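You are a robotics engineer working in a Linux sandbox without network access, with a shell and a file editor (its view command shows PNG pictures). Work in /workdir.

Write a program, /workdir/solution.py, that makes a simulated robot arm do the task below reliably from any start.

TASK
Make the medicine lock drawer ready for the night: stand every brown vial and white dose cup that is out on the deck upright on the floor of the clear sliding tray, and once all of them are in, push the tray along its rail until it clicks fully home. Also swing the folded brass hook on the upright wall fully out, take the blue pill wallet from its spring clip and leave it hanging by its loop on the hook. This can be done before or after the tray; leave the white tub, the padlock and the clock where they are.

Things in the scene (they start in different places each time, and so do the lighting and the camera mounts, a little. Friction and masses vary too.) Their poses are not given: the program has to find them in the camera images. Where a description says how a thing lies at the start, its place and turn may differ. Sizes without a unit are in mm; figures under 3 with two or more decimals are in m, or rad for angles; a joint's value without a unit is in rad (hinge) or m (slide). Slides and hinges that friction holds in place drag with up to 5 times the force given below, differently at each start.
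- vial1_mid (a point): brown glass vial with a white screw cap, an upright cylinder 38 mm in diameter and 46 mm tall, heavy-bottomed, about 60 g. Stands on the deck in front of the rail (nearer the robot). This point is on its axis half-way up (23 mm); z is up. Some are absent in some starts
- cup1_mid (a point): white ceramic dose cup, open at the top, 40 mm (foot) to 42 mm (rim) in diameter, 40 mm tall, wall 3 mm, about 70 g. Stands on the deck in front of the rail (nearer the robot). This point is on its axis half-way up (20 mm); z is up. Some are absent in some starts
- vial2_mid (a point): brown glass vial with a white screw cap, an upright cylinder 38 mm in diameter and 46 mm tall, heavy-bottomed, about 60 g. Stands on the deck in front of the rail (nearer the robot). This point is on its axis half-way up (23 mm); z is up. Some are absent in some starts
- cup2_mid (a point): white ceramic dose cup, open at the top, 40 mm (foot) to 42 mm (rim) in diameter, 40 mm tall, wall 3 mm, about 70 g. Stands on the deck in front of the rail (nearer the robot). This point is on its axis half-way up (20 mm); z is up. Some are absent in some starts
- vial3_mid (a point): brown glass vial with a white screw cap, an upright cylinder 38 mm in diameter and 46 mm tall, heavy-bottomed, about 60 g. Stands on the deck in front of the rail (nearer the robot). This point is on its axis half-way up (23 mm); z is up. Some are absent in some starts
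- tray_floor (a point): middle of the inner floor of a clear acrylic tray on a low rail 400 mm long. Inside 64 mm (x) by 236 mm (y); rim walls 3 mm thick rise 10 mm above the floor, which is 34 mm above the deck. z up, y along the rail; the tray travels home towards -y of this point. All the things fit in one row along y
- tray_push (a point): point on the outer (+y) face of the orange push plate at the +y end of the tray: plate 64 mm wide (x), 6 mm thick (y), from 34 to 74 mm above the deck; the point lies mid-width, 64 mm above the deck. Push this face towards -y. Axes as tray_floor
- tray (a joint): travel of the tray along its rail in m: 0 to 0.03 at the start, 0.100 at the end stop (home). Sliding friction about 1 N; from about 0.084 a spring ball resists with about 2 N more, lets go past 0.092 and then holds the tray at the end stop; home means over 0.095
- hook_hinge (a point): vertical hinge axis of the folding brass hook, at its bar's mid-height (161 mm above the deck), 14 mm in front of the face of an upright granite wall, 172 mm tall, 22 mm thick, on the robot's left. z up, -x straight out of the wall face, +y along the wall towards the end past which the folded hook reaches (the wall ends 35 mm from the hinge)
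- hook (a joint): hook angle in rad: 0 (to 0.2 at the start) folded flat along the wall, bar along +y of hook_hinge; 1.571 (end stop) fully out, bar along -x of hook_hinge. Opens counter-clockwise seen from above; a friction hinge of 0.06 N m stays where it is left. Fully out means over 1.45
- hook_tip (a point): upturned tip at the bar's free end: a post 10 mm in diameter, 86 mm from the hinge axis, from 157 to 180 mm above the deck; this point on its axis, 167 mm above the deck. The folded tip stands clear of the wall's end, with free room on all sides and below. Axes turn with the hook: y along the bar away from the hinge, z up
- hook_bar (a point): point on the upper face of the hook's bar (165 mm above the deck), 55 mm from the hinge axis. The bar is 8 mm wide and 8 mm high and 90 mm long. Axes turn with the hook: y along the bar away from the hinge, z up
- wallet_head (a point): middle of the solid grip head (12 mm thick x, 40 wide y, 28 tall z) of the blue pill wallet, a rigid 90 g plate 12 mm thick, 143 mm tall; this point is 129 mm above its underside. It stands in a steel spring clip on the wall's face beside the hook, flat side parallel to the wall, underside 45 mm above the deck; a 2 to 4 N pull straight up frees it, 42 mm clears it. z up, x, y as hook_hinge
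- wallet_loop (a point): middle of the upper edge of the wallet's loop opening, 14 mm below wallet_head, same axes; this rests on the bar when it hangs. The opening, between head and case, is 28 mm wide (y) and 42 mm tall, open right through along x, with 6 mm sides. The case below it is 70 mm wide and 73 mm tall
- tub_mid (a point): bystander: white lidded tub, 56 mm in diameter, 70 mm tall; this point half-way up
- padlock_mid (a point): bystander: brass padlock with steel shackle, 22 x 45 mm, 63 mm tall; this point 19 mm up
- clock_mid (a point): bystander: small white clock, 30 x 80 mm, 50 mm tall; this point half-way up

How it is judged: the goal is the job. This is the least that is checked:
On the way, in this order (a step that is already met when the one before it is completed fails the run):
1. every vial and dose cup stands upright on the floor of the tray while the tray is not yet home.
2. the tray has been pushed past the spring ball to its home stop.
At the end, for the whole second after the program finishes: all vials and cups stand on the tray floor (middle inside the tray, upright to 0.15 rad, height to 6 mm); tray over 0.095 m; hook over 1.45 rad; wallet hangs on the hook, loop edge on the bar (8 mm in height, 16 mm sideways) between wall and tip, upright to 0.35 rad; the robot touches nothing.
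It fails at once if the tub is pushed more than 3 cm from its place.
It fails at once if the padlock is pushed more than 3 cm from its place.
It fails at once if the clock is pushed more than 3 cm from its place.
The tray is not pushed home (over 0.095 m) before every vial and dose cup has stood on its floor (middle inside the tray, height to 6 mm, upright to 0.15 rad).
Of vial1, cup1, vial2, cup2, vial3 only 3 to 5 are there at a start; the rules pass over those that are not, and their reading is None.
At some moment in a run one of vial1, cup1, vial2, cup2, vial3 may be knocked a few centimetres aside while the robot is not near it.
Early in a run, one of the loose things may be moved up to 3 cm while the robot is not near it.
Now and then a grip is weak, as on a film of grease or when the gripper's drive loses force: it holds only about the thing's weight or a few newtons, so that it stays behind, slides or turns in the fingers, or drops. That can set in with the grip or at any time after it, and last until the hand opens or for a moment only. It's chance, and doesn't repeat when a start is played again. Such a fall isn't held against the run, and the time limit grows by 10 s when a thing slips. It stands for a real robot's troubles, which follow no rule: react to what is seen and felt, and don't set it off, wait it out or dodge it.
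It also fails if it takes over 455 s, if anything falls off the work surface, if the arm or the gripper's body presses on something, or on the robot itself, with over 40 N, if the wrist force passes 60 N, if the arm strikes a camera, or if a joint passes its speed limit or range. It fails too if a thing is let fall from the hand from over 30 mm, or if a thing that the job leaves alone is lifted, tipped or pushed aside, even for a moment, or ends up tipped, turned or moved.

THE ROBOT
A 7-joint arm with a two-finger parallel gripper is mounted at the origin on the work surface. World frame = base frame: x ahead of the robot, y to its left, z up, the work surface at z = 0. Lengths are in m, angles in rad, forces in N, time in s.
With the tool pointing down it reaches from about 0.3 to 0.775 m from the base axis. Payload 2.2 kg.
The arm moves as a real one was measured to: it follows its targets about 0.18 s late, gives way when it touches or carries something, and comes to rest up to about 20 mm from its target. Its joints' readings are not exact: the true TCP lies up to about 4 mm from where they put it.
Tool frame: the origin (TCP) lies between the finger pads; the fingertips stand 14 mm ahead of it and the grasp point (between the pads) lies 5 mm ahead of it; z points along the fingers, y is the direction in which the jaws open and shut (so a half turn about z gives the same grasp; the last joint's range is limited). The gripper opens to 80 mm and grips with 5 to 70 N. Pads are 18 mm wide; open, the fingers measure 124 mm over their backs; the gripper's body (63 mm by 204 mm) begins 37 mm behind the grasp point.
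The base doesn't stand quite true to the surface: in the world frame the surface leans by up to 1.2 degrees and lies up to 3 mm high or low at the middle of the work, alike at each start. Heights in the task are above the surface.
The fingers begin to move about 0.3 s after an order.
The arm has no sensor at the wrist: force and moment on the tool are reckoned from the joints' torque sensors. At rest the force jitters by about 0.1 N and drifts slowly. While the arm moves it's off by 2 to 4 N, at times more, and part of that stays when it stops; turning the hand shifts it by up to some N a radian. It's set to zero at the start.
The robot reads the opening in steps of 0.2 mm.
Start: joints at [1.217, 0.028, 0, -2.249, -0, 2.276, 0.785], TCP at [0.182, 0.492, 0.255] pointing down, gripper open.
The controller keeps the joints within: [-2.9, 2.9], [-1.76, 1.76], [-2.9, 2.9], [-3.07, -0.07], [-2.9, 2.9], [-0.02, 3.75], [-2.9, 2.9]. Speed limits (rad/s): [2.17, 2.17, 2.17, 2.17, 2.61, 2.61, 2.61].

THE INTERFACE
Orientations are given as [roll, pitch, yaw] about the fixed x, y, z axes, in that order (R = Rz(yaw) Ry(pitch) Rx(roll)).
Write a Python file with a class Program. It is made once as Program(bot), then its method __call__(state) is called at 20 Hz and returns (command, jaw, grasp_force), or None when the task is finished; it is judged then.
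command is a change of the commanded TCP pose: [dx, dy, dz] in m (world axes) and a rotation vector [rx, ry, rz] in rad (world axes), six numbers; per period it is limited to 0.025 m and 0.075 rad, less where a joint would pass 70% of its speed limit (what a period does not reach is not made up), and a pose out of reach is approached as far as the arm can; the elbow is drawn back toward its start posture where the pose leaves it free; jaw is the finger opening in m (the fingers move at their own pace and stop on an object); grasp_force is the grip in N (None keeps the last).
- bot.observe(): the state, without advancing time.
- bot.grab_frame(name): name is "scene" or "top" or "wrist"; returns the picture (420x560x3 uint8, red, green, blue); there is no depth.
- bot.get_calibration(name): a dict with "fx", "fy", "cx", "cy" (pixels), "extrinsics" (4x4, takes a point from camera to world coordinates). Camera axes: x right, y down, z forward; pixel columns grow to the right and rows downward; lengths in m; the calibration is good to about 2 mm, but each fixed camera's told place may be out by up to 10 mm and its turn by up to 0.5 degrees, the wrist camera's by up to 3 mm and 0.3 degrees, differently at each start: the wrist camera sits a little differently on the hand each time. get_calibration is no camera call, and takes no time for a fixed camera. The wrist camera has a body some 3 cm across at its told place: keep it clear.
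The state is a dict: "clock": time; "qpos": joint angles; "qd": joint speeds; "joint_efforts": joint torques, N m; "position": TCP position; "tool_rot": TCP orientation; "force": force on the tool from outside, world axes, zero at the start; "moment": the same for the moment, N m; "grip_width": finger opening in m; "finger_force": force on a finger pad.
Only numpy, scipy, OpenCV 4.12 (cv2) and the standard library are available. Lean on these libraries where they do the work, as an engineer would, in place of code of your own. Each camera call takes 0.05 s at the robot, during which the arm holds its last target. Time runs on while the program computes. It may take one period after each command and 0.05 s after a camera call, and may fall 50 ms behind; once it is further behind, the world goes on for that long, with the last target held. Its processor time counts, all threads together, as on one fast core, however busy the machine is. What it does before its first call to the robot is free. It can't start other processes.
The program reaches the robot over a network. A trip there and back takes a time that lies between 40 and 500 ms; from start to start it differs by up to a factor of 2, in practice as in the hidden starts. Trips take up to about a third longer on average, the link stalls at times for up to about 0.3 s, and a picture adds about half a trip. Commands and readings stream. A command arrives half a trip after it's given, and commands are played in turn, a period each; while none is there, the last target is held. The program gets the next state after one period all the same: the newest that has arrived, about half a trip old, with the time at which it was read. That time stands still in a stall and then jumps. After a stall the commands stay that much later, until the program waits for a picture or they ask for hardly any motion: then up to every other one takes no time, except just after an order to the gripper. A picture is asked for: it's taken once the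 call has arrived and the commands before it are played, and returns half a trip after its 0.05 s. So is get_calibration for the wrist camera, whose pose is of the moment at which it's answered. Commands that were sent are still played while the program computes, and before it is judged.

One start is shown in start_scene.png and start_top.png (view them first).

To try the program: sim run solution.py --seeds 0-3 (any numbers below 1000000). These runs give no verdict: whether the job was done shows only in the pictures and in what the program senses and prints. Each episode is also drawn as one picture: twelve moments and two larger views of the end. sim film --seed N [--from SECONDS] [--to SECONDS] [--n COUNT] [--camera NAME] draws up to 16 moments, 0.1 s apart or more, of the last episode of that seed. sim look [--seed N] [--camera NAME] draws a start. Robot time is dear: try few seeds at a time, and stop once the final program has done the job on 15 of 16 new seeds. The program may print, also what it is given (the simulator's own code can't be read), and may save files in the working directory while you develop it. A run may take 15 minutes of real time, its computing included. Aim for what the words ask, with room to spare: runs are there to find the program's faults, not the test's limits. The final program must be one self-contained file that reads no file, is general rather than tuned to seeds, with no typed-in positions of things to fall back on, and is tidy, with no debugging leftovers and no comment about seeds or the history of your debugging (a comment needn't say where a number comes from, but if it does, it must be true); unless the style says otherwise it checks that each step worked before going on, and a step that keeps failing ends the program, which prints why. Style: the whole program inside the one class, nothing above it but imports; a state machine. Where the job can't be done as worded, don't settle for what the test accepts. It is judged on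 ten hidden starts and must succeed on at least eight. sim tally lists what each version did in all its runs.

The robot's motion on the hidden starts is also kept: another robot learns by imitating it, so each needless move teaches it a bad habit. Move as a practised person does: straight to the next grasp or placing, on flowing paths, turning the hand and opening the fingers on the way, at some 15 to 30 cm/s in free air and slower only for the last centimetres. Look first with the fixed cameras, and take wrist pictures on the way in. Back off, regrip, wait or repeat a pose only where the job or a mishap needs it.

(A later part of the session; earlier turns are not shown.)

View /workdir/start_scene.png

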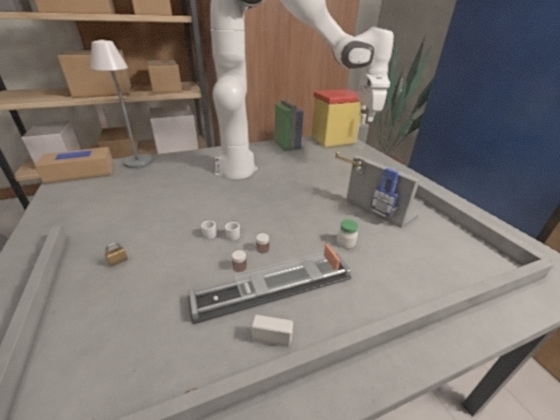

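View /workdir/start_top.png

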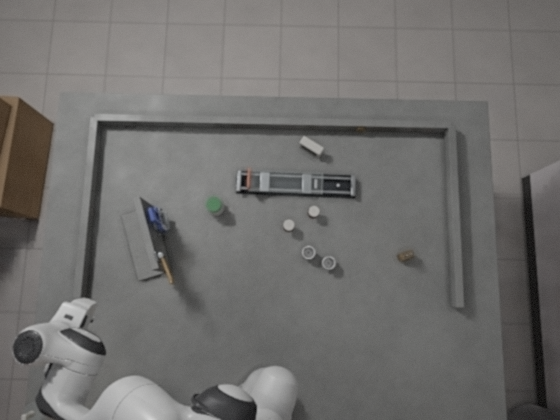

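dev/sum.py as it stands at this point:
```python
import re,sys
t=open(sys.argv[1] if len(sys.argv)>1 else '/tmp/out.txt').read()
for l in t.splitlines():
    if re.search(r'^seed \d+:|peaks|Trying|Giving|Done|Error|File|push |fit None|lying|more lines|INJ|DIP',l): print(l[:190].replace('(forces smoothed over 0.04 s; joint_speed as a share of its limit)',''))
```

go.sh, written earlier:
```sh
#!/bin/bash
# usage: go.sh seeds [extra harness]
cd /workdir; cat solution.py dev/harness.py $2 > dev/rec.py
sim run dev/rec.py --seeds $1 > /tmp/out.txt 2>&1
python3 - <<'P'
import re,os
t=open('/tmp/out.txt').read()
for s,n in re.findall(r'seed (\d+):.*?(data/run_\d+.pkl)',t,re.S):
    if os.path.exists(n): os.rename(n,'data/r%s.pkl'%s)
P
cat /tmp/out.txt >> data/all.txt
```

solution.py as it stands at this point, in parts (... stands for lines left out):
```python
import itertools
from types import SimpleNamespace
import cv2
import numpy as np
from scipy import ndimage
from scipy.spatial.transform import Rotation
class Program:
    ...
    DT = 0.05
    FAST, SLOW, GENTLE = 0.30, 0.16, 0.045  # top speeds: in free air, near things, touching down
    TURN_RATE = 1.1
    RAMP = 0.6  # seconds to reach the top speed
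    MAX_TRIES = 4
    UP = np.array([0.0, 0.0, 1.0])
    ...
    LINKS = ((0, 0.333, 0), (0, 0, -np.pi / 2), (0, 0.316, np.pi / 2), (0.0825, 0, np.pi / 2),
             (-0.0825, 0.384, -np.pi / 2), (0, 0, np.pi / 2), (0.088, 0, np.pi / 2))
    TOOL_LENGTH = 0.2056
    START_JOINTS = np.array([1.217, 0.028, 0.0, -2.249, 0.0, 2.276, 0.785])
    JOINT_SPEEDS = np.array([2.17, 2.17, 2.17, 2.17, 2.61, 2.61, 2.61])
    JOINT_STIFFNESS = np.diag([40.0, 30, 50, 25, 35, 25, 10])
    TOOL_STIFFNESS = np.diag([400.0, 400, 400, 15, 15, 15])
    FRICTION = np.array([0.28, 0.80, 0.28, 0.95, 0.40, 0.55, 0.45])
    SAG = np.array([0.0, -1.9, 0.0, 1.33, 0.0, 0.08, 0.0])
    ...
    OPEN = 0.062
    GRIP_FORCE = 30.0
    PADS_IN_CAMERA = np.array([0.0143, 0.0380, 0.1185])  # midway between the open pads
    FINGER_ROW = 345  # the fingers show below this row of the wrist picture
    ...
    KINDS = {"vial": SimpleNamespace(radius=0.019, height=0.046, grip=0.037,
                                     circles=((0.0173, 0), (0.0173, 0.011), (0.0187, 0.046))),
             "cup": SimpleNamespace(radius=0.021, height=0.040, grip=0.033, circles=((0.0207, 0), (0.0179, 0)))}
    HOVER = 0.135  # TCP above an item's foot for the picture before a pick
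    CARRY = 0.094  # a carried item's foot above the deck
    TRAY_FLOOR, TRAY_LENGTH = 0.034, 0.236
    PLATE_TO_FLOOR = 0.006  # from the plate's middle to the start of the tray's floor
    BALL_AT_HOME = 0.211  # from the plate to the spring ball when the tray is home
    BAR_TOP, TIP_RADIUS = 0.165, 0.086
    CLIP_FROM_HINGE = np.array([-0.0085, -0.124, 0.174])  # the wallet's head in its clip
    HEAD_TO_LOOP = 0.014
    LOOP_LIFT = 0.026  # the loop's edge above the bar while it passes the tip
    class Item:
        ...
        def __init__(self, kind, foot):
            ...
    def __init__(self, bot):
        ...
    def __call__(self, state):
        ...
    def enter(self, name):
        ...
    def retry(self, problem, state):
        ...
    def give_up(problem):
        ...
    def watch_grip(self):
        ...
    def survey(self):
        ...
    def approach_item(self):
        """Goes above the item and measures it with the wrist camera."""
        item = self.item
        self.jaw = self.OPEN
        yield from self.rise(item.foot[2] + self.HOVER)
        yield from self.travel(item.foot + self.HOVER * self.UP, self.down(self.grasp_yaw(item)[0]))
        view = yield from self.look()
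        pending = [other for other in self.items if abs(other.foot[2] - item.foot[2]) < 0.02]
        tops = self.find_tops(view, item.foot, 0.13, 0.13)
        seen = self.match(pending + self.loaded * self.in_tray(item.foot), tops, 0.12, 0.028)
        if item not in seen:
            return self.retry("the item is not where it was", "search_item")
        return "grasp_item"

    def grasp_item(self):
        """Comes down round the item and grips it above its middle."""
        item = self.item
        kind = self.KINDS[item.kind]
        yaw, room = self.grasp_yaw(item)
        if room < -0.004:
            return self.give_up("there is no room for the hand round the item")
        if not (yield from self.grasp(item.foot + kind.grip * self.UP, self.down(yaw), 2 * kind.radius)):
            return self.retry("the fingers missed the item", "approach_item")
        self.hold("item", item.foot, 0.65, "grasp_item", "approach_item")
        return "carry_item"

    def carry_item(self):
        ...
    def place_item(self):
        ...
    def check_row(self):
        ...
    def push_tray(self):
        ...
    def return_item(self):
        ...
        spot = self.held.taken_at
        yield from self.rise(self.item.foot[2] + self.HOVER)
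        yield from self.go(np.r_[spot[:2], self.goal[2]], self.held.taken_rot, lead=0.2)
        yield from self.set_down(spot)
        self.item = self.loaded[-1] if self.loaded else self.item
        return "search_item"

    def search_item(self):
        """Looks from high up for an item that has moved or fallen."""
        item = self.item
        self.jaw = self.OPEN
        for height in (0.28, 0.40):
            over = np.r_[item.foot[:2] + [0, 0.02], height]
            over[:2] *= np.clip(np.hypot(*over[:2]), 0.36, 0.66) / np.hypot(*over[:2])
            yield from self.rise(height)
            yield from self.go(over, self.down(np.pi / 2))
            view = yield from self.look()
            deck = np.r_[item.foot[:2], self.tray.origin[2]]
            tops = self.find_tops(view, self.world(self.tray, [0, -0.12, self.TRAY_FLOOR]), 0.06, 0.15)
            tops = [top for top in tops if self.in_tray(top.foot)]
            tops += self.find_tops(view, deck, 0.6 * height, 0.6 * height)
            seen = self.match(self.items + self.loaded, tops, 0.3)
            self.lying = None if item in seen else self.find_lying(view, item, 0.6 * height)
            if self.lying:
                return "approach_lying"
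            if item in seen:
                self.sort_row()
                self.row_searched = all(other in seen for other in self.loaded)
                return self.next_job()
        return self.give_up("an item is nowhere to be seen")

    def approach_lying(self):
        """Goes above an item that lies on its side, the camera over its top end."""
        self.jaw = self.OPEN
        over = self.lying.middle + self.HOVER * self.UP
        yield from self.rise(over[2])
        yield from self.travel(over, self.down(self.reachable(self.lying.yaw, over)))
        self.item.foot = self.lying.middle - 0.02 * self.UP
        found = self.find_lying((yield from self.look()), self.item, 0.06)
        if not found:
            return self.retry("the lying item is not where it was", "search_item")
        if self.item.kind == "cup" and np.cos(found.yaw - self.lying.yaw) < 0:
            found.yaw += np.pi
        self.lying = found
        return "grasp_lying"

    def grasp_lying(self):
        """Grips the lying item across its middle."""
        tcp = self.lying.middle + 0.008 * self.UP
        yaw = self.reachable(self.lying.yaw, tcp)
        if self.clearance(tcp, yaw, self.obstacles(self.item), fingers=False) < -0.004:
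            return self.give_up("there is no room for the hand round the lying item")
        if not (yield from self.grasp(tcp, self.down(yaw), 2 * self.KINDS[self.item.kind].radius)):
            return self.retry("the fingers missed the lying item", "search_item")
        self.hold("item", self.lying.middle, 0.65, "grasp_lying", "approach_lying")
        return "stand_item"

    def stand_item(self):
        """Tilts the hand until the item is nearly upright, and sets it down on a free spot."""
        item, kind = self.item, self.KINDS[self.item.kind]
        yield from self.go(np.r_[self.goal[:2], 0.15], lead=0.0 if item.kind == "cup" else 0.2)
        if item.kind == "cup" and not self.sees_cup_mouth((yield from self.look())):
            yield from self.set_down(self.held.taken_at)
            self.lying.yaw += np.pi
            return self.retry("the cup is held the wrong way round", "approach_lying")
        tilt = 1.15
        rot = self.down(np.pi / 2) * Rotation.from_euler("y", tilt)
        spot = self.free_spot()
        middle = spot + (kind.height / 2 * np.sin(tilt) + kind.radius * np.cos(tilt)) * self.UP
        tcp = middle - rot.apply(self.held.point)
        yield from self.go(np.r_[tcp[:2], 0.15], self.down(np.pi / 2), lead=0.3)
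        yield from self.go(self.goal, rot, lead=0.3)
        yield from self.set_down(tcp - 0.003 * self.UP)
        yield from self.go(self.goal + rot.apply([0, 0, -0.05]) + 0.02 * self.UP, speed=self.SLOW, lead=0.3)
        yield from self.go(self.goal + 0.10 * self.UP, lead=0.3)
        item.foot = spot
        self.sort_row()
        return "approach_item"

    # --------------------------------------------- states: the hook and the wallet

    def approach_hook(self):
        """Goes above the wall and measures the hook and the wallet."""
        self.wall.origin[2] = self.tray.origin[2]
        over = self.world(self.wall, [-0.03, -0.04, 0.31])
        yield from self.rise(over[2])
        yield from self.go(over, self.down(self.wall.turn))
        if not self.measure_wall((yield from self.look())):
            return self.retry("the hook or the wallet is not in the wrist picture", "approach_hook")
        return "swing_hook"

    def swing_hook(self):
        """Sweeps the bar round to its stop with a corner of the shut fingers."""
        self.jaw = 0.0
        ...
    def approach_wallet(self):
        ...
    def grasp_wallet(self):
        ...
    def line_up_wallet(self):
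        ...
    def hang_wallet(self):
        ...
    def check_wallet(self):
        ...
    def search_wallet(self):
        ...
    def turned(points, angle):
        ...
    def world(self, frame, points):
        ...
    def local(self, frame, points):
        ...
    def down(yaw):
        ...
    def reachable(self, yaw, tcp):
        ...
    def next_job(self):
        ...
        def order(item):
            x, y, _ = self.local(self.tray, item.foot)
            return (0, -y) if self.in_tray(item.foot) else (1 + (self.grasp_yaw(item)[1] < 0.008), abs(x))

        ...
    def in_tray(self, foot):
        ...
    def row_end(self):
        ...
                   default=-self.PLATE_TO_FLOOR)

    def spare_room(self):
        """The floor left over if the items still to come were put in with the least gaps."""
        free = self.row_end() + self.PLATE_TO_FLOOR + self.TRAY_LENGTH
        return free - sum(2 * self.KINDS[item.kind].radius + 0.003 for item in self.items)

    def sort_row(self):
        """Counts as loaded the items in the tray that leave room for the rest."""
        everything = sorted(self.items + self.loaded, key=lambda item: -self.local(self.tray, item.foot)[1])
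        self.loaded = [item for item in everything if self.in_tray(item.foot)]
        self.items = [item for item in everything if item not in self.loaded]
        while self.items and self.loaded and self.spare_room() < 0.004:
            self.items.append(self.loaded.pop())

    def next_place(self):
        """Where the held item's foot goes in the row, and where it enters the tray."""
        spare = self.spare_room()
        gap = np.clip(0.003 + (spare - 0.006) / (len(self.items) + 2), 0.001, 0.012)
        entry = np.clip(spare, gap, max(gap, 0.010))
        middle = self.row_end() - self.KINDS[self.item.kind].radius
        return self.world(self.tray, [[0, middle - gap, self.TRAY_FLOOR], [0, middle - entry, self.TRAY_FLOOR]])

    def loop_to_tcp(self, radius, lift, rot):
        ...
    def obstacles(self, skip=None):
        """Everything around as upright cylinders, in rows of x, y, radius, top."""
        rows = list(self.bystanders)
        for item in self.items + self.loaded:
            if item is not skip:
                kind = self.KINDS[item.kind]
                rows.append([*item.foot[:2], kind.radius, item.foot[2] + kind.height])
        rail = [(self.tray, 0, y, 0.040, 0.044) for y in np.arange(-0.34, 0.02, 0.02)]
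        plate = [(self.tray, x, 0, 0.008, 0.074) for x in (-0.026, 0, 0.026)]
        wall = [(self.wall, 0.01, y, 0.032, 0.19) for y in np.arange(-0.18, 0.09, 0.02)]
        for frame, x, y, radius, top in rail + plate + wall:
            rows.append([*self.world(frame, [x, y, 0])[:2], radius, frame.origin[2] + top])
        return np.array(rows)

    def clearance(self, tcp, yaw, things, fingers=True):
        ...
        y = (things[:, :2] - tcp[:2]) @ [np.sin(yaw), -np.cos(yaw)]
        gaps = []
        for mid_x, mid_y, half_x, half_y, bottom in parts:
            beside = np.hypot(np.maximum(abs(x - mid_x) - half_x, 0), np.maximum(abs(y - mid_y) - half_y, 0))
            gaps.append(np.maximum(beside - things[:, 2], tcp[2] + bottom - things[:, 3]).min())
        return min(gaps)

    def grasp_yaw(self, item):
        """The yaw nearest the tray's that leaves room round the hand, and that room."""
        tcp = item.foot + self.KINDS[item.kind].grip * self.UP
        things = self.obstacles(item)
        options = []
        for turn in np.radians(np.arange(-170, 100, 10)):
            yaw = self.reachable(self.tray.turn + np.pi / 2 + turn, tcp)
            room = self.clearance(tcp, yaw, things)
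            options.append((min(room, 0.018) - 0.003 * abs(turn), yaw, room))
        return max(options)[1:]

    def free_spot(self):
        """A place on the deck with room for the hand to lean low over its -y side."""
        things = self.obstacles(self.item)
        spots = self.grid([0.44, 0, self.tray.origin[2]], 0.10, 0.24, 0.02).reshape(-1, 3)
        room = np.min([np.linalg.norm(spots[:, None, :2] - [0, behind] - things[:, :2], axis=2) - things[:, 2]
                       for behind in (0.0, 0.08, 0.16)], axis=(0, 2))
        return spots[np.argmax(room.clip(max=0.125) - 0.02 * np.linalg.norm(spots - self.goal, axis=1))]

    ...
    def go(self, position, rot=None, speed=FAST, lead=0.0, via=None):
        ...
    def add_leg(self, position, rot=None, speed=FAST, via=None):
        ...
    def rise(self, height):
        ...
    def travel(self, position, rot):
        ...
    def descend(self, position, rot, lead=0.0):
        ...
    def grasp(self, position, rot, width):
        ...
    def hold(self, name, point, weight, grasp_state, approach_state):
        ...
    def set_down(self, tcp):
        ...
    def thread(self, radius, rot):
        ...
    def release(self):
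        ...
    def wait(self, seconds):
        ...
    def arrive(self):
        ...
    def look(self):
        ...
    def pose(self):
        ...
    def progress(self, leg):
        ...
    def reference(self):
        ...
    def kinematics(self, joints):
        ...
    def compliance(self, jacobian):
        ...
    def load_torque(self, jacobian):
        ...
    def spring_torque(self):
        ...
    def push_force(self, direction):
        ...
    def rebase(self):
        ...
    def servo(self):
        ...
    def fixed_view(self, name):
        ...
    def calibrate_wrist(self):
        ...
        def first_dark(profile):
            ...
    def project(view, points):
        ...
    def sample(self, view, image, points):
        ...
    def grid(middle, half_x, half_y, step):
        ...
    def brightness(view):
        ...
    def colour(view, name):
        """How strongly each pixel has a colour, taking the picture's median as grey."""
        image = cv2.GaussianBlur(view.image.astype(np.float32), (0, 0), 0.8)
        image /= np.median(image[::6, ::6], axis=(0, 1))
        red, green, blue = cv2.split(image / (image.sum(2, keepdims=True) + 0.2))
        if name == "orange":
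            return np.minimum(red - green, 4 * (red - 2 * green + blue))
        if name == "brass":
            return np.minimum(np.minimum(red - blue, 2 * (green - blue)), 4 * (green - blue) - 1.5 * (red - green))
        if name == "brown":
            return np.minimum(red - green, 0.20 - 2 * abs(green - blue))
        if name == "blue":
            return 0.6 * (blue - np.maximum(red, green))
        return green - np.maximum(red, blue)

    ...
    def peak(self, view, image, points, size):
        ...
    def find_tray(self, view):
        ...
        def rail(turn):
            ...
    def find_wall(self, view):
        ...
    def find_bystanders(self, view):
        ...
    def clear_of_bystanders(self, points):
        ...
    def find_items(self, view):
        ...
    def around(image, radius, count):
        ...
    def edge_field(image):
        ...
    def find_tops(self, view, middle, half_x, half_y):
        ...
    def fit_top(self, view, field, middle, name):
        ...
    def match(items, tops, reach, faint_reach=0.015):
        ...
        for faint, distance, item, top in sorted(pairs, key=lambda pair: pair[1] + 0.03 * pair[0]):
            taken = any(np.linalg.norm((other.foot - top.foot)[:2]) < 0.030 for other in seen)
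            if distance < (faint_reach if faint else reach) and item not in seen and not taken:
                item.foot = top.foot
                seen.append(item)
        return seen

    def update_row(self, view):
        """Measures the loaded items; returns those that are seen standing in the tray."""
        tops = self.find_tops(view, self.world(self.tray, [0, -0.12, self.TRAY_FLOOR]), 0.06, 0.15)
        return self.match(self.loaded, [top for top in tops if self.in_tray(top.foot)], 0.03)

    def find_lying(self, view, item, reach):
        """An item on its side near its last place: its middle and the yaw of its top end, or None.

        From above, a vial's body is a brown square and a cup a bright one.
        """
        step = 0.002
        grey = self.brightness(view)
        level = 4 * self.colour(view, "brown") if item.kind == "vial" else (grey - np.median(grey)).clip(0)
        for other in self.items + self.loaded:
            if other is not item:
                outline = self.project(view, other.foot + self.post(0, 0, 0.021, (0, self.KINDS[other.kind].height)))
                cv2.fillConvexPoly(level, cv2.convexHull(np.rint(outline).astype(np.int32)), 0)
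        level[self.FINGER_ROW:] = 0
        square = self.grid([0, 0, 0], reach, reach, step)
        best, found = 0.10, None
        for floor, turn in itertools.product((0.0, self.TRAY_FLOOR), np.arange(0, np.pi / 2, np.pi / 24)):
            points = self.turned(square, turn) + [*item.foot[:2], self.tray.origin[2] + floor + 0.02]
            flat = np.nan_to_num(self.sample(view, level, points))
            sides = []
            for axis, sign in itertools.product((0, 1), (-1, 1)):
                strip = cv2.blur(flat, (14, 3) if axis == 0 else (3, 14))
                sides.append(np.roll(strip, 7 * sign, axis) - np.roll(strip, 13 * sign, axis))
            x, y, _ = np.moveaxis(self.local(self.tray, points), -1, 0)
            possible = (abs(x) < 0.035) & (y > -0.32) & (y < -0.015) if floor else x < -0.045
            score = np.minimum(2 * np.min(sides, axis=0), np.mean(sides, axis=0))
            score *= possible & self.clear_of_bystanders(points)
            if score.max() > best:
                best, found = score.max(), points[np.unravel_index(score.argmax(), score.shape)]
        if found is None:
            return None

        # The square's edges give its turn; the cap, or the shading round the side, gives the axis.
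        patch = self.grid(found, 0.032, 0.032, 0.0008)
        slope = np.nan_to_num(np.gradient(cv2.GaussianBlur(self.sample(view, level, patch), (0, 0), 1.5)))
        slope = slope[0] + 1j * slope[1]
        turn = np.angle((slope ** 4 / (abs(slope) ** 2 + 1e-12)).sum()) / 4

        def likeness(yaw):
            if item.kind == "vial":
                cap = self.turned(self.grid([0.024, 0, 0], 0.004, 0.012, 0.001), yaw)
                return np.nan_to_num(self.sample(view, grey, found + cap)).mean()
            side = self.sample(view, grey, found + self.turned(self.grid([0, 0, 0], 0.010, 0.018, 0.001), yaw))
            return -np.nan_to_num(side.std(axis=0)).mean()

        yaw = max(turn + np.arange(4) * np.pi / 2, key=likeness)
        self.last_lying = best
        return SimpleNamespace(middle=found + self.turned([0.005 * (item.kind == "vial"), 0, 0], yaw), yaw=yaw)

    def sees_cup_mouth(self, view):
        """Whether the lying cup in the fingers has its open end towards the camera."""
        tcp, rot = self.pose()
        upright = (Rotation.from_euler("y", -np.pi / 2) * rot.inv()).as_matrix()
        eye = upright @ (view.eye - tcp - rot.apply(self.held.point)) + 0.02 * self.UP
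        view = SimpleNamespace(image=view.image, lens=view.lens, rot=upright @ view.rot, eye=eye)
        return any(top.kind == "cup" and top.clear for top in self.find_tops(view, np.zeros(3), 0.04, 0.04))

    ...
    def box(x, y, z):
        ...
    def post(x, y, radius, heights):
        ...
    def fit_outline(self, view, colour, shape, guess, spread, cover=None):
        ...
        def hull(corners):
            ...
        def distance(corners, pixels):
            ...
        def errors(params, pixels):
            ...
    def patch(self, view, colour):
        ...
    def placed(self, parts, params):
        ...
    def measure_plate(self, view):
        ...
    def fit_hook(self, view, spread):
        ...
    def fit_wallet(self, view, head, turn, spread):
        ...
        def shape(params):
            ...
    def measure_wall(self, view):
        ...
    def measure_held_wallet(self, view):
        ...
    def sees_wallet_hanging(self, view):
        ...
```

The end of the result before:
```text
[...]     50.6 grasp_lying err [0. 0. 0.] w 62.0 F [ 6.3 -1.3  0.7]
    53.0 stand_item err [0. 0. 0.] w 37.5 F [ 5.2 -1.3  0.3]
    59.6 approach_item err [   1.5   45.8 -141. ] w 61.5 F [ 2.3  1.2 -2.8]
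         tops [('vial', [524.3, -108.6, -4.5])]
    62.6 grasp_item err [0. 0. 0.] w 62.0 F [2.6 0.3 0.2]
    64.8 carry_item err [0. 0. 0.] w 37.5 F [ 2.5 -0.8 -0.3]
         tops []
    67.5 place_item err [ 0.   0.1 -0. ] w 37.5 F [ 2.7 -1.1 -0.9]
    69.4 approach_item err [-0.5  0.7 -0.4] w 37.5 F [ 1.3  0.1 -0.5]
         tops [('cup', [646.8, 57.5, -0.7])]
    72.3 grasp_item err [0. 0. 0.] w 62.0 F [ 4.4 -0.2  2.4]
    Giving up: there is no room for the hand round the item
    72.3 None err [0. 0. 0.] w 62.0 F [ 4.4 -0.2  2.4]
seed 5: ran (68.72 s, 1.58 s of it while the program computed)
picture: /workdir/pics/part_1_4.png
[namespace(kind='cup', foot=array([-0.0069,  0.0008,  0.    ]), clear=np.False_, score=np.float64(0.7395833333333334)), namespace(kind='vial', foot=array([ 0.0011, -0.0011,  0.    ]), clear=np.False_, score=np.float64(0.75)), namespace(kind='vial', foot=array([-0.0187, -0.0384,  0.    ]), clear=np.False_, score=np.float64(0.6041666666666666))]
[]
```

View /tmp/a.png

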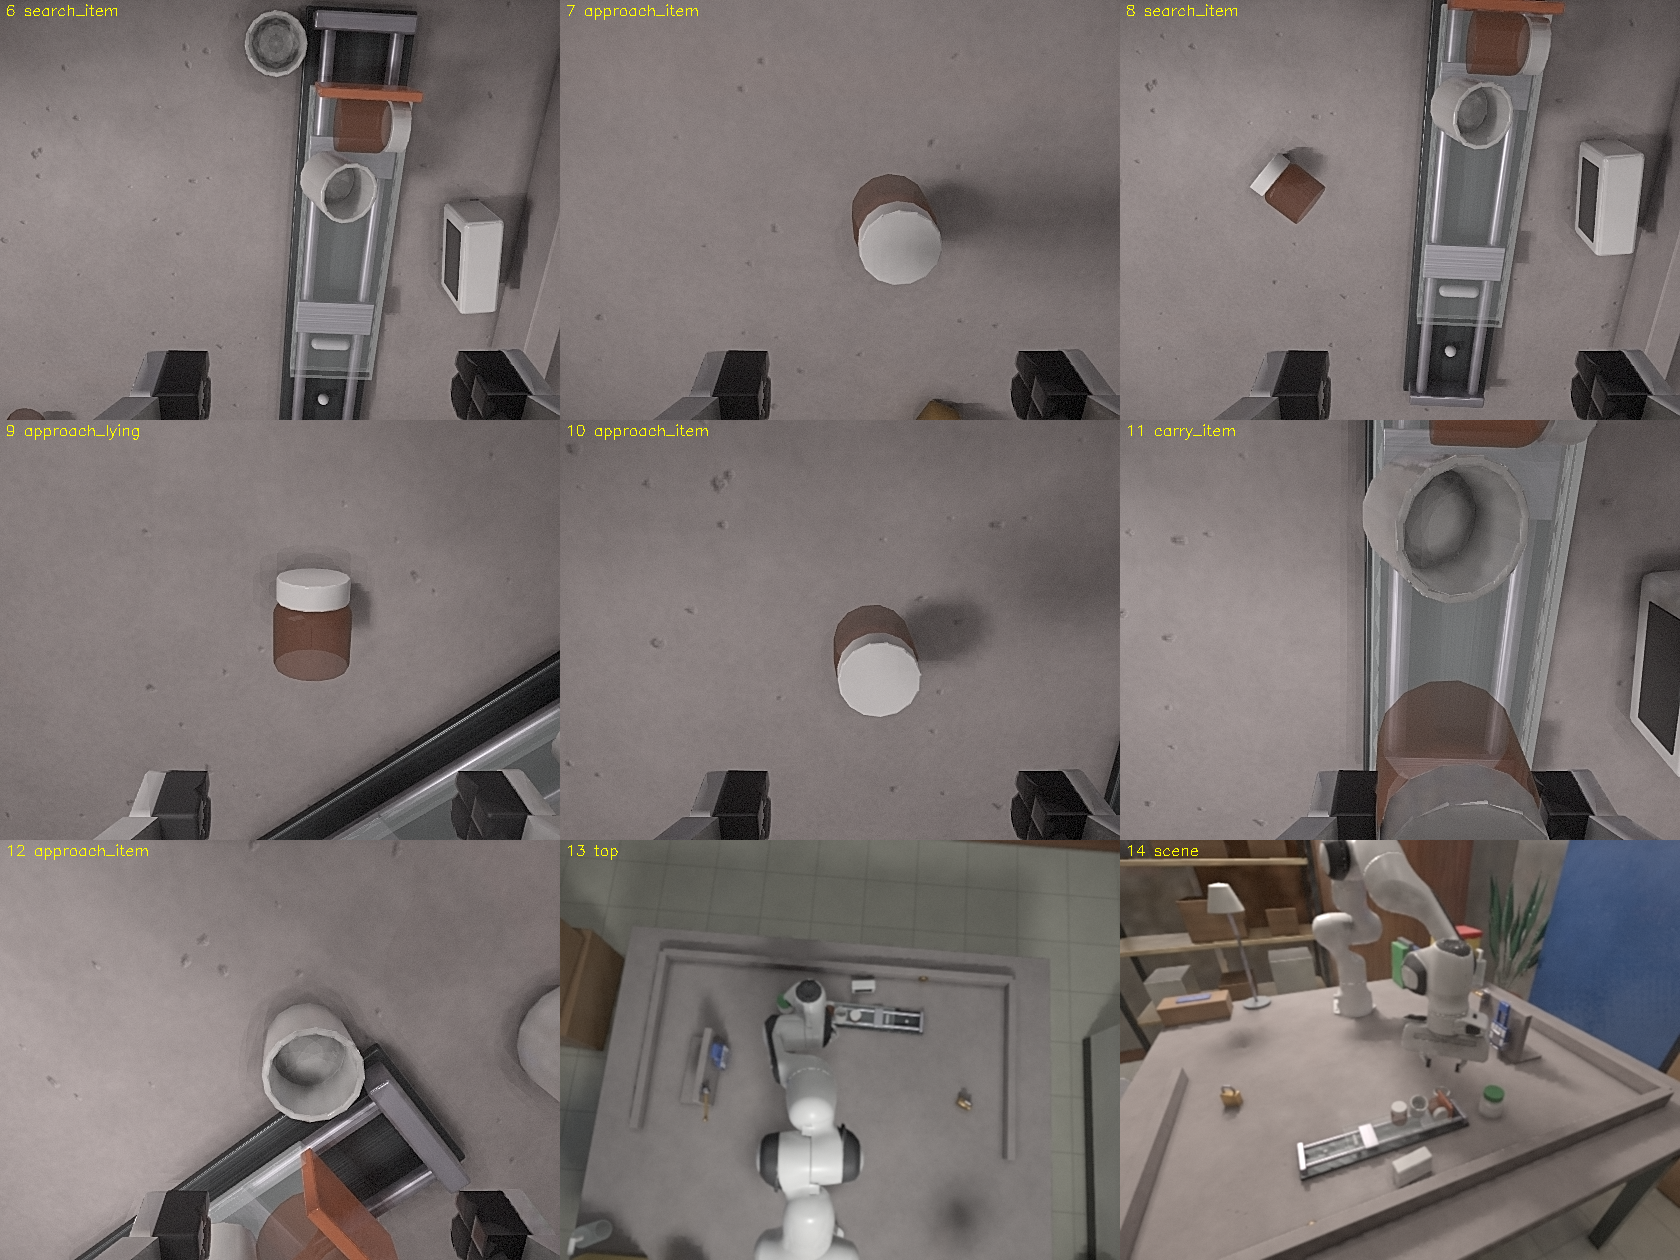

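```bash
cd /workdir; python3 - <<'E'
s=open('solution.py').read()
def rep(a,b,n=1):
    global s
    assert a in s,a
    s=s.replace(a,b)
def between(a,b,new):
    global s
    i=s.index(a); j=s.index(b,i); s=s[:i]+new+s[j:]
between("    def grasp_yaw(","    def free_spot",'''    def plan_grasp(self, item):
        """The TCP and yaw, as near the tray's as may be, that leave room round the hand; and that room."""
        things = self.obstacles(item)
        options = []
        for higher, turn in itertools.product((0.0, 0.008), np.radians(np.arange(-170, 100, 10))):
            tcp = item.foot + (self.KINDS[item.kind].grip + higher) * self.UP
            yaw = self.reachable(self.tray.turn + np.pi / 2 + turn, tcp)
            room = self.clearance(tcp, yaw, things)
            merit = min(room, 0.015) + 2 * min(room, 0.004) - 0.003 * abs(turn) - 1.2 * higher
            options.append(SimpleNamespace(tcp=tcp, yaw=yaw, room=room, merit=merit))
        return max(options, key=lambda option: option.merit)

''')
rep("self.grasp_yaw(item)[0]","self.plan_grasp(item).yaw"); rep("self.grasp_yaw(item)[1]","self.plan_grasp(item).room")
rep('''        kind = self.KINDS[item.kind]
        yaw, room = self.grasp_yaw(item)
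        if room < -0.004:''','''        plan = self.plan_grasp(item)
        if plan.room < -0.006:''')
rep("self.grasp(item.foot + kind.grip * self.UP, self.down(yaw), 2 * kind.radius)","self.grasp(plan.tcp, self.down(plan.yaw), 2 * self.KINDS[item.kind].radius)")
between("    def search_item(","    def approach_lying",'''    def search_item(self):
        """Looks from high up for an item that has moved or fallen."""
        item = self.item
        self.jaw = self.OPEN
        deck = np.r_[item.foot[:2], self.tray.origin[2]]
        for height, inwards in ((0.28, 0.0), (0.42, 0.14)):
            over = np.r_[deck[:2] + [-inwards, 0.02], height]
            over[:2] *= np.clip(np.hypot(*over[:2]), 0.36, 0.66) / np.hypot(*over[:2])
            yield from self.rise(height)
            yield from self.go(over, self.down(np.pi / 2))
            view = yield from self.look()
            middle, reach = np.r_[over[:2], deck[2]], 0.65 * height
            tops = self.find_row(view) + [top for top in self.find_tops(view, middle, reach, reach)
                                          if abs(self.local(self.tray, top.foot)[0]) > 0.05]
            seen = self.match(self.items + self.loaded, tops, 0.4, faint_reach=0.0)
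            if item not in seen:
                self.lying = self.find_lying(view, middle, reach)
                if self.lying:
                    return "approach_lying"
                # What is left is an item that leans on the tray's rim; gripping it sets it straight.
                if not self.match([item], [top for top in self.find_row(view) if top.score > 0.7], 0.05, 0.05):
                    continue
                self.unload(item)
            self.sort_row()
            self.row_searched = all(other in seen for other in self.loaded)
            return self.next_job()
        return self.give_up("an item is nowhere to be seen")

''')
between("    def approach_lying(","    # --------------------------------------------- states: the hook",'''    def approach_lying(self):
        """Goes above an item that lies on its side and measures it."""
        self.unload(self.item)
        self.jaw = self.OPEN
        over = self.lying.middle + self.HOVER * self.UP
        yield from self.rise(over[2])
        yield from self.travel(over, self.down(self.plan_lying_grasp().yaw))
        self.item.foot = self.lying.middle - 0.02 * self.UP
        found = self.find_lying((yield from self.look()), self.item.foot, 0.07)
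        if not found:
            return self.retry("the lying item is not where it was", "search_item")
        if self.item.kind == "cup" and np.cos(found.yaw - self.lying.yaw) < 0:
            found.yaw += np.pi
        self.lying = found
        return "grasp_lying"

    def grasp_lying(self):
        """Grips the lying item, with its top end towards the camera if there is room for that."""
        plan = self.plan_lying_grasp()
        if plan.room < -0.008:
            return self.give_up("there is no room for the hand round the lying item")
        if not (yield from self.grasp(plan.tcp, self.down(plan.yaw), plan.width)):
            return self.retry("the fingers missed the lying item", "search_item")
        self.hold("item", self.lying.middle, 0.65, "grasp_lying", "approach_lying")
        yield from self.go(np.r_[self.goal[:2], 0.15], lead=0.2)
        if plan.direct and self.item.kind == "cup" and not self.sees_cup_mouth((yield from self.look())):
            self.lying.yaw += np.pi
        return "stand_item" if np.cos(self.lying.yaw - plan.yaw) > 0.8 else "turn_item"

    def turn_item(self):
        """Lays the item on a free spot, where it can be gripped the right way round."""
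        spot = self.free_spot() + self.KINDS[self.item.kind].radius * self.UP
        yaw = self.held.taken_rot.as_euler("xyz")[2]
        turn = self.reachable(yaw + np.pi / 4 - self.lying.yaw, spot) - yaw
        rot = self.down(yaw + turn)
        tcp = spot - rot.apply(self.held.point)
        yield from self.go(np.r_[tcp[:2], self.goal[2]], rot, lead=0.3)
        yield from self.set_down(tcp)
        self.lying = SimpleNamespace(middle=spot, yaw=self.lying.yaw + turn)
        return self.retry("the lying item had to be turned round", "approach_lying")

    def stand_item(self):
        """Tilts the hand until the item is nearly upright, and sets it down on a free spot."""
        kind, tilt = self.KINDS[self.item.kind], 1.15
        rot = self.down(np.pi / 2) * Rotation.from_euler("y", tilt)
        spot = self.free_spot()
        middle = spot + (kind.height / 2 * np.sin(tilt) + kind.radius * np.cos(tilt)) * self.UP
        tcp = middle - rot.apply(self.held.point)
        yield from self.go(np.r_[tcp[:2], self.goal[2]], self.down(np.pi / 2), lead=0.3)
        yield from self.go(self.goal, rot, lead=0.3)
        yield from self.set_down(tcp - 0.003 * self.UP)
        yield from self.go(self.goal + rot.apply([0, 0, -0.05]) + 0.02 * self.UP, speed=self.SLOW, lead=0.3)
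        yield from self.go(self.goal + 0.10 * self.UP, lead=0.3)
        self.item.foot = spot
        self.sort_row()
        return self.next_job()

''')
between("    def sort_row(","    def next_place",'''    def unload(self, item):
        if item in self.loaded:
            self.loaded.remove(item)
            self.items.append(item)

    def sort_row(self):
        """Keeps as loaded the items that are still in the tray and leave room for the rest."""
        for item in [item for item in self.loaded if not self.in_tray(item.foot)]:
            self.unload(item)
        self.loaded.sort(key=lambda item: -self.local(self.tray, item.foot)[1])
        while self.items and self.loaded and self.spare_room() < 0.002:
            self.unload(self.loaded[-1])

''')
rep('''    def free_spot(self):''','''    def plan_lying_grasp(self):
        """The same for the lying item; the `direct` grasp is the one from which it can be stood up."""
        kind, things = self.KINDS[self.item.kind], self.obstacles(self.item)
        tcp = self.lying.middle + 0.008 * self.UP
        options = []
        for quarters in range(4):
            yaw = self.reachable(self.lying.yaw + quarters * np.pi / 2, tcp)
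            options.append(SimpleNamespace(tcp=tcp, yaw=yaw, room=self.clearance(tcp, yaw, things), direct=quarters == 0,
                                           width=kind.height if quarters % 2 else 2 * kind.radius))
        return max(options, key=lambda option: min(option.room, 0.004) + 0.003 * option.direct)

    def free_spot(self):''')
between("    def update_row(","    def find_lying",'''    def find_row(self, view):
        tops = self.find_tops(view, self.world(self.tray, [0, -0.12, self.TRAY_FLOOR]), 0.06, 0.15)
        return [top for top in tops if self.in_tray(top.foot)]

    def update_row(self, view):
        """Measures the loaded items; returns those that are seen standing in the tray."""
        return self.match(self.loaded, self.find_row(view), 0.03)

''')
rep('''    def find_lying(self, view, item, reach):
        """An item on its side near its last place:''','''    def find_lying(self, view, middle, reach):
        """The present item on its side near a place:''')
rep("        step = 0.002\n        grey = self.brightness(view)","        item, step = self.item, 0.002\n        grey = self.brightness(view)")
rep("[*item.foot[:2], self.tray.origin[2] + floor + 0.02]","[*middle[:2], self.tray.origin[2] + floor + 0.02]")
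rep("best, found = 0.10, None","best, found = 0.20, None")
rep('top.kind == "cup" and top.clear for top','top.kind == "cup" and top.score > 0.66 for top')
rep('''        if name == "blue":''','''        if name == "blue":''')
rep("""        rail = [(self.tray, 0, y, 0.040, 0.044)""","""        rail = [(self.tray, 0, y, 0.038, 0.044)""")
open('solution.py','w').write(s)
E
dev/go.sh 12-19; python3 dev/sum.py
```

```text
seed 12: ran (53.51 s, 1.23 s of it while the program computed)
  peaks : {'wrist_N': 21.45, 'joint_speed': 0.53}
         push 14.4 [-0.6197 13.4183 -0.2121] to_go 0.09699999999999989 [ 0.0018 -0.0763  0.0655]
         push 17.6 [-0.1987 16.5374  0.0101] to_go 0.09699999999999989 [ 0.0018 -0.0764  0.0656]
         push 20.8 [-0.0471 19.9179 -0.0574] to_go 0.09699999999999989 [ 0.0018 -0.0766  0.0657]
         push 23.9 [ 0.03   22.6708 -0.3855] to_go 0.09699999999999989 [ 0.0018 -0.0767  0.0657]
    Giving up: the tray does not go home
seed 13: ran (76.52 s, 1.18 s of it while the program computed)
  peaks : {'wrist_N': 14.96, 'joint_speed': 0.52}
         DIP item place_item 3.6s after grip f 12.3 w 40.2
         DIP item carry_item 0.6s after grip f 6.2 w 37.9
         push 13.9 [ 3.2385 12.3017 -0.8836] to_go 0.09299999999999994 [ 0.001  -0.0729  0.0657]
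         push 17.0 [ 3.4291 15.2425 -0.8141] to_go 0.09299999999999994 [ 0.001  -0.0731  0.0657]
    Done: the tray is loaded and home, and the wallet hangs on the hook
seed 14: ran (65.13 s, 1.28 s of it while the program computed)
  peaks : {'wrist_N': 24.26, 'joint_speed': 0.51}
    Trying again: the row has been disturbed
         DIP item carry_item 0.2s after grip f 7.1 w 37.7
    Trying again: the grip on the item is weak
         push 17.4 [-1.2718 15.1305 -1.9502] to_go 0.08699999999999988 [-0.0017 -0.06    0.0634]
         push 20.5 [-1.9659 17.8333 -1.9045] to_go 0.08699999999999988 [-0.0017 -0.0601  0.0634]
         push 23.6 [-2.2814 21.0181 -1.5183] to_go 0.08699999999999988 [-0.0017 -0.0603  0.0635]
         push 26.8 [-2.5719 23.8163 -1.1026] to_go 0.08699999999999988 [-0.0018 -0.0604  0.0635]
    Giving up: the tray does not go home
seed 15: ran (46.85 s, 0.8 s of it while the program computed)
  peaks : {'wrist_N': 23.16, 'joint_speed': 0.53}
         push 15.1 [-2.7949 13.115   0.9996] to_go 0.07699999999999993 [-0.     -0.0561  0.0665]
         push 18.3 [-3.143  16.1478  1.2557] to_go 0.07699999999999993 [-0.     -0.0562  0.0666]
         push 21.5 [-3.6572 19.4103  1.8445] to_go 0.07699999999999993 [-0.0001 -0.0564  0.0666]
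         push 24.8 [-4.0936 22.4209  2.1051] to_go 0.07699999999999993 [-0.0001 -0.0565  0.0667]
    Giving up: the tray does not go home
seed 16: ran (48.54 s, 0.59 s of it while the program computed)
  peaks : {'wrist_N': 22.74, 'joint_speed': 0.51}
         DIP item carry_item 0.1s after grip f 16.8 w 37.7
    Trying again: the grip on the item is weak
         push 15.7 [ 0.5966 13.2862 -2.1014] to_go 0.086 [-0.0011 -0.0622  0.0637]
         push 18.8 [ 0.2731 16.2744 -1.8963] to_go 0.086 [-0.0011 -0.0624  0.0637]
         push 21.8 [ 0.3701 18.796  -1.8336] to_go 0.086 [-0.0011 -0.0625  0.0637]
         push 25.2 [ 0.26   19.6865 -1.7598] to_go 0.086 [-0.0011 -0.0626  0.0637]
    Giving up: the tray does not go home
seed 17: ran (78.85 s, 1.36 s of it while the program computed)
  peaks : {'wrist_N': 15.05, 'joint_speed': 0.43}
         DIP item carry_item 0.4s after grip f 5.3 w 37.9
    Trying again: the item stayed behind
         push 12.7 [ 2.6708 11.3488 -0.131 ] to_go 0.07299999999999993 [ 0.0001 -0.0572  0.066 ]
    Done: the tray is loaded and home, and the wallet hangs on the hook
seed 18: ran (98.52 s, 1.41 s of it while the program computed)
  peaks : {'wrist_N': 15.91, 'joint_speed': 0.58}
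    Trying again: the item is not where it was
         DIP item carry_item 0.2s after grip f 5.5 w 37.9
    Trying again: the grip on the item is weak
         push 13.1 [ 3.7657  9.5707 -1.9483] to_go 0.07799999999999993 [-0.0002 -0.0596  0.0658]
    Done: the tray is loaded and home, and the wallet hangs on the hook
seed 19: ran (60.85 s, 0.53 s of it while the program computed)
  peaks : {'wrist_N': 16.44, 'joint_speed': 0.51}
         push 13.4 [ 1.1453 14.199  -3.3328] to_go 0.08599999999999994 [-0.0003 -0.0673  0.065 ]
    Done: the tray is loaded and home, and the wallet hangs on the hook
```

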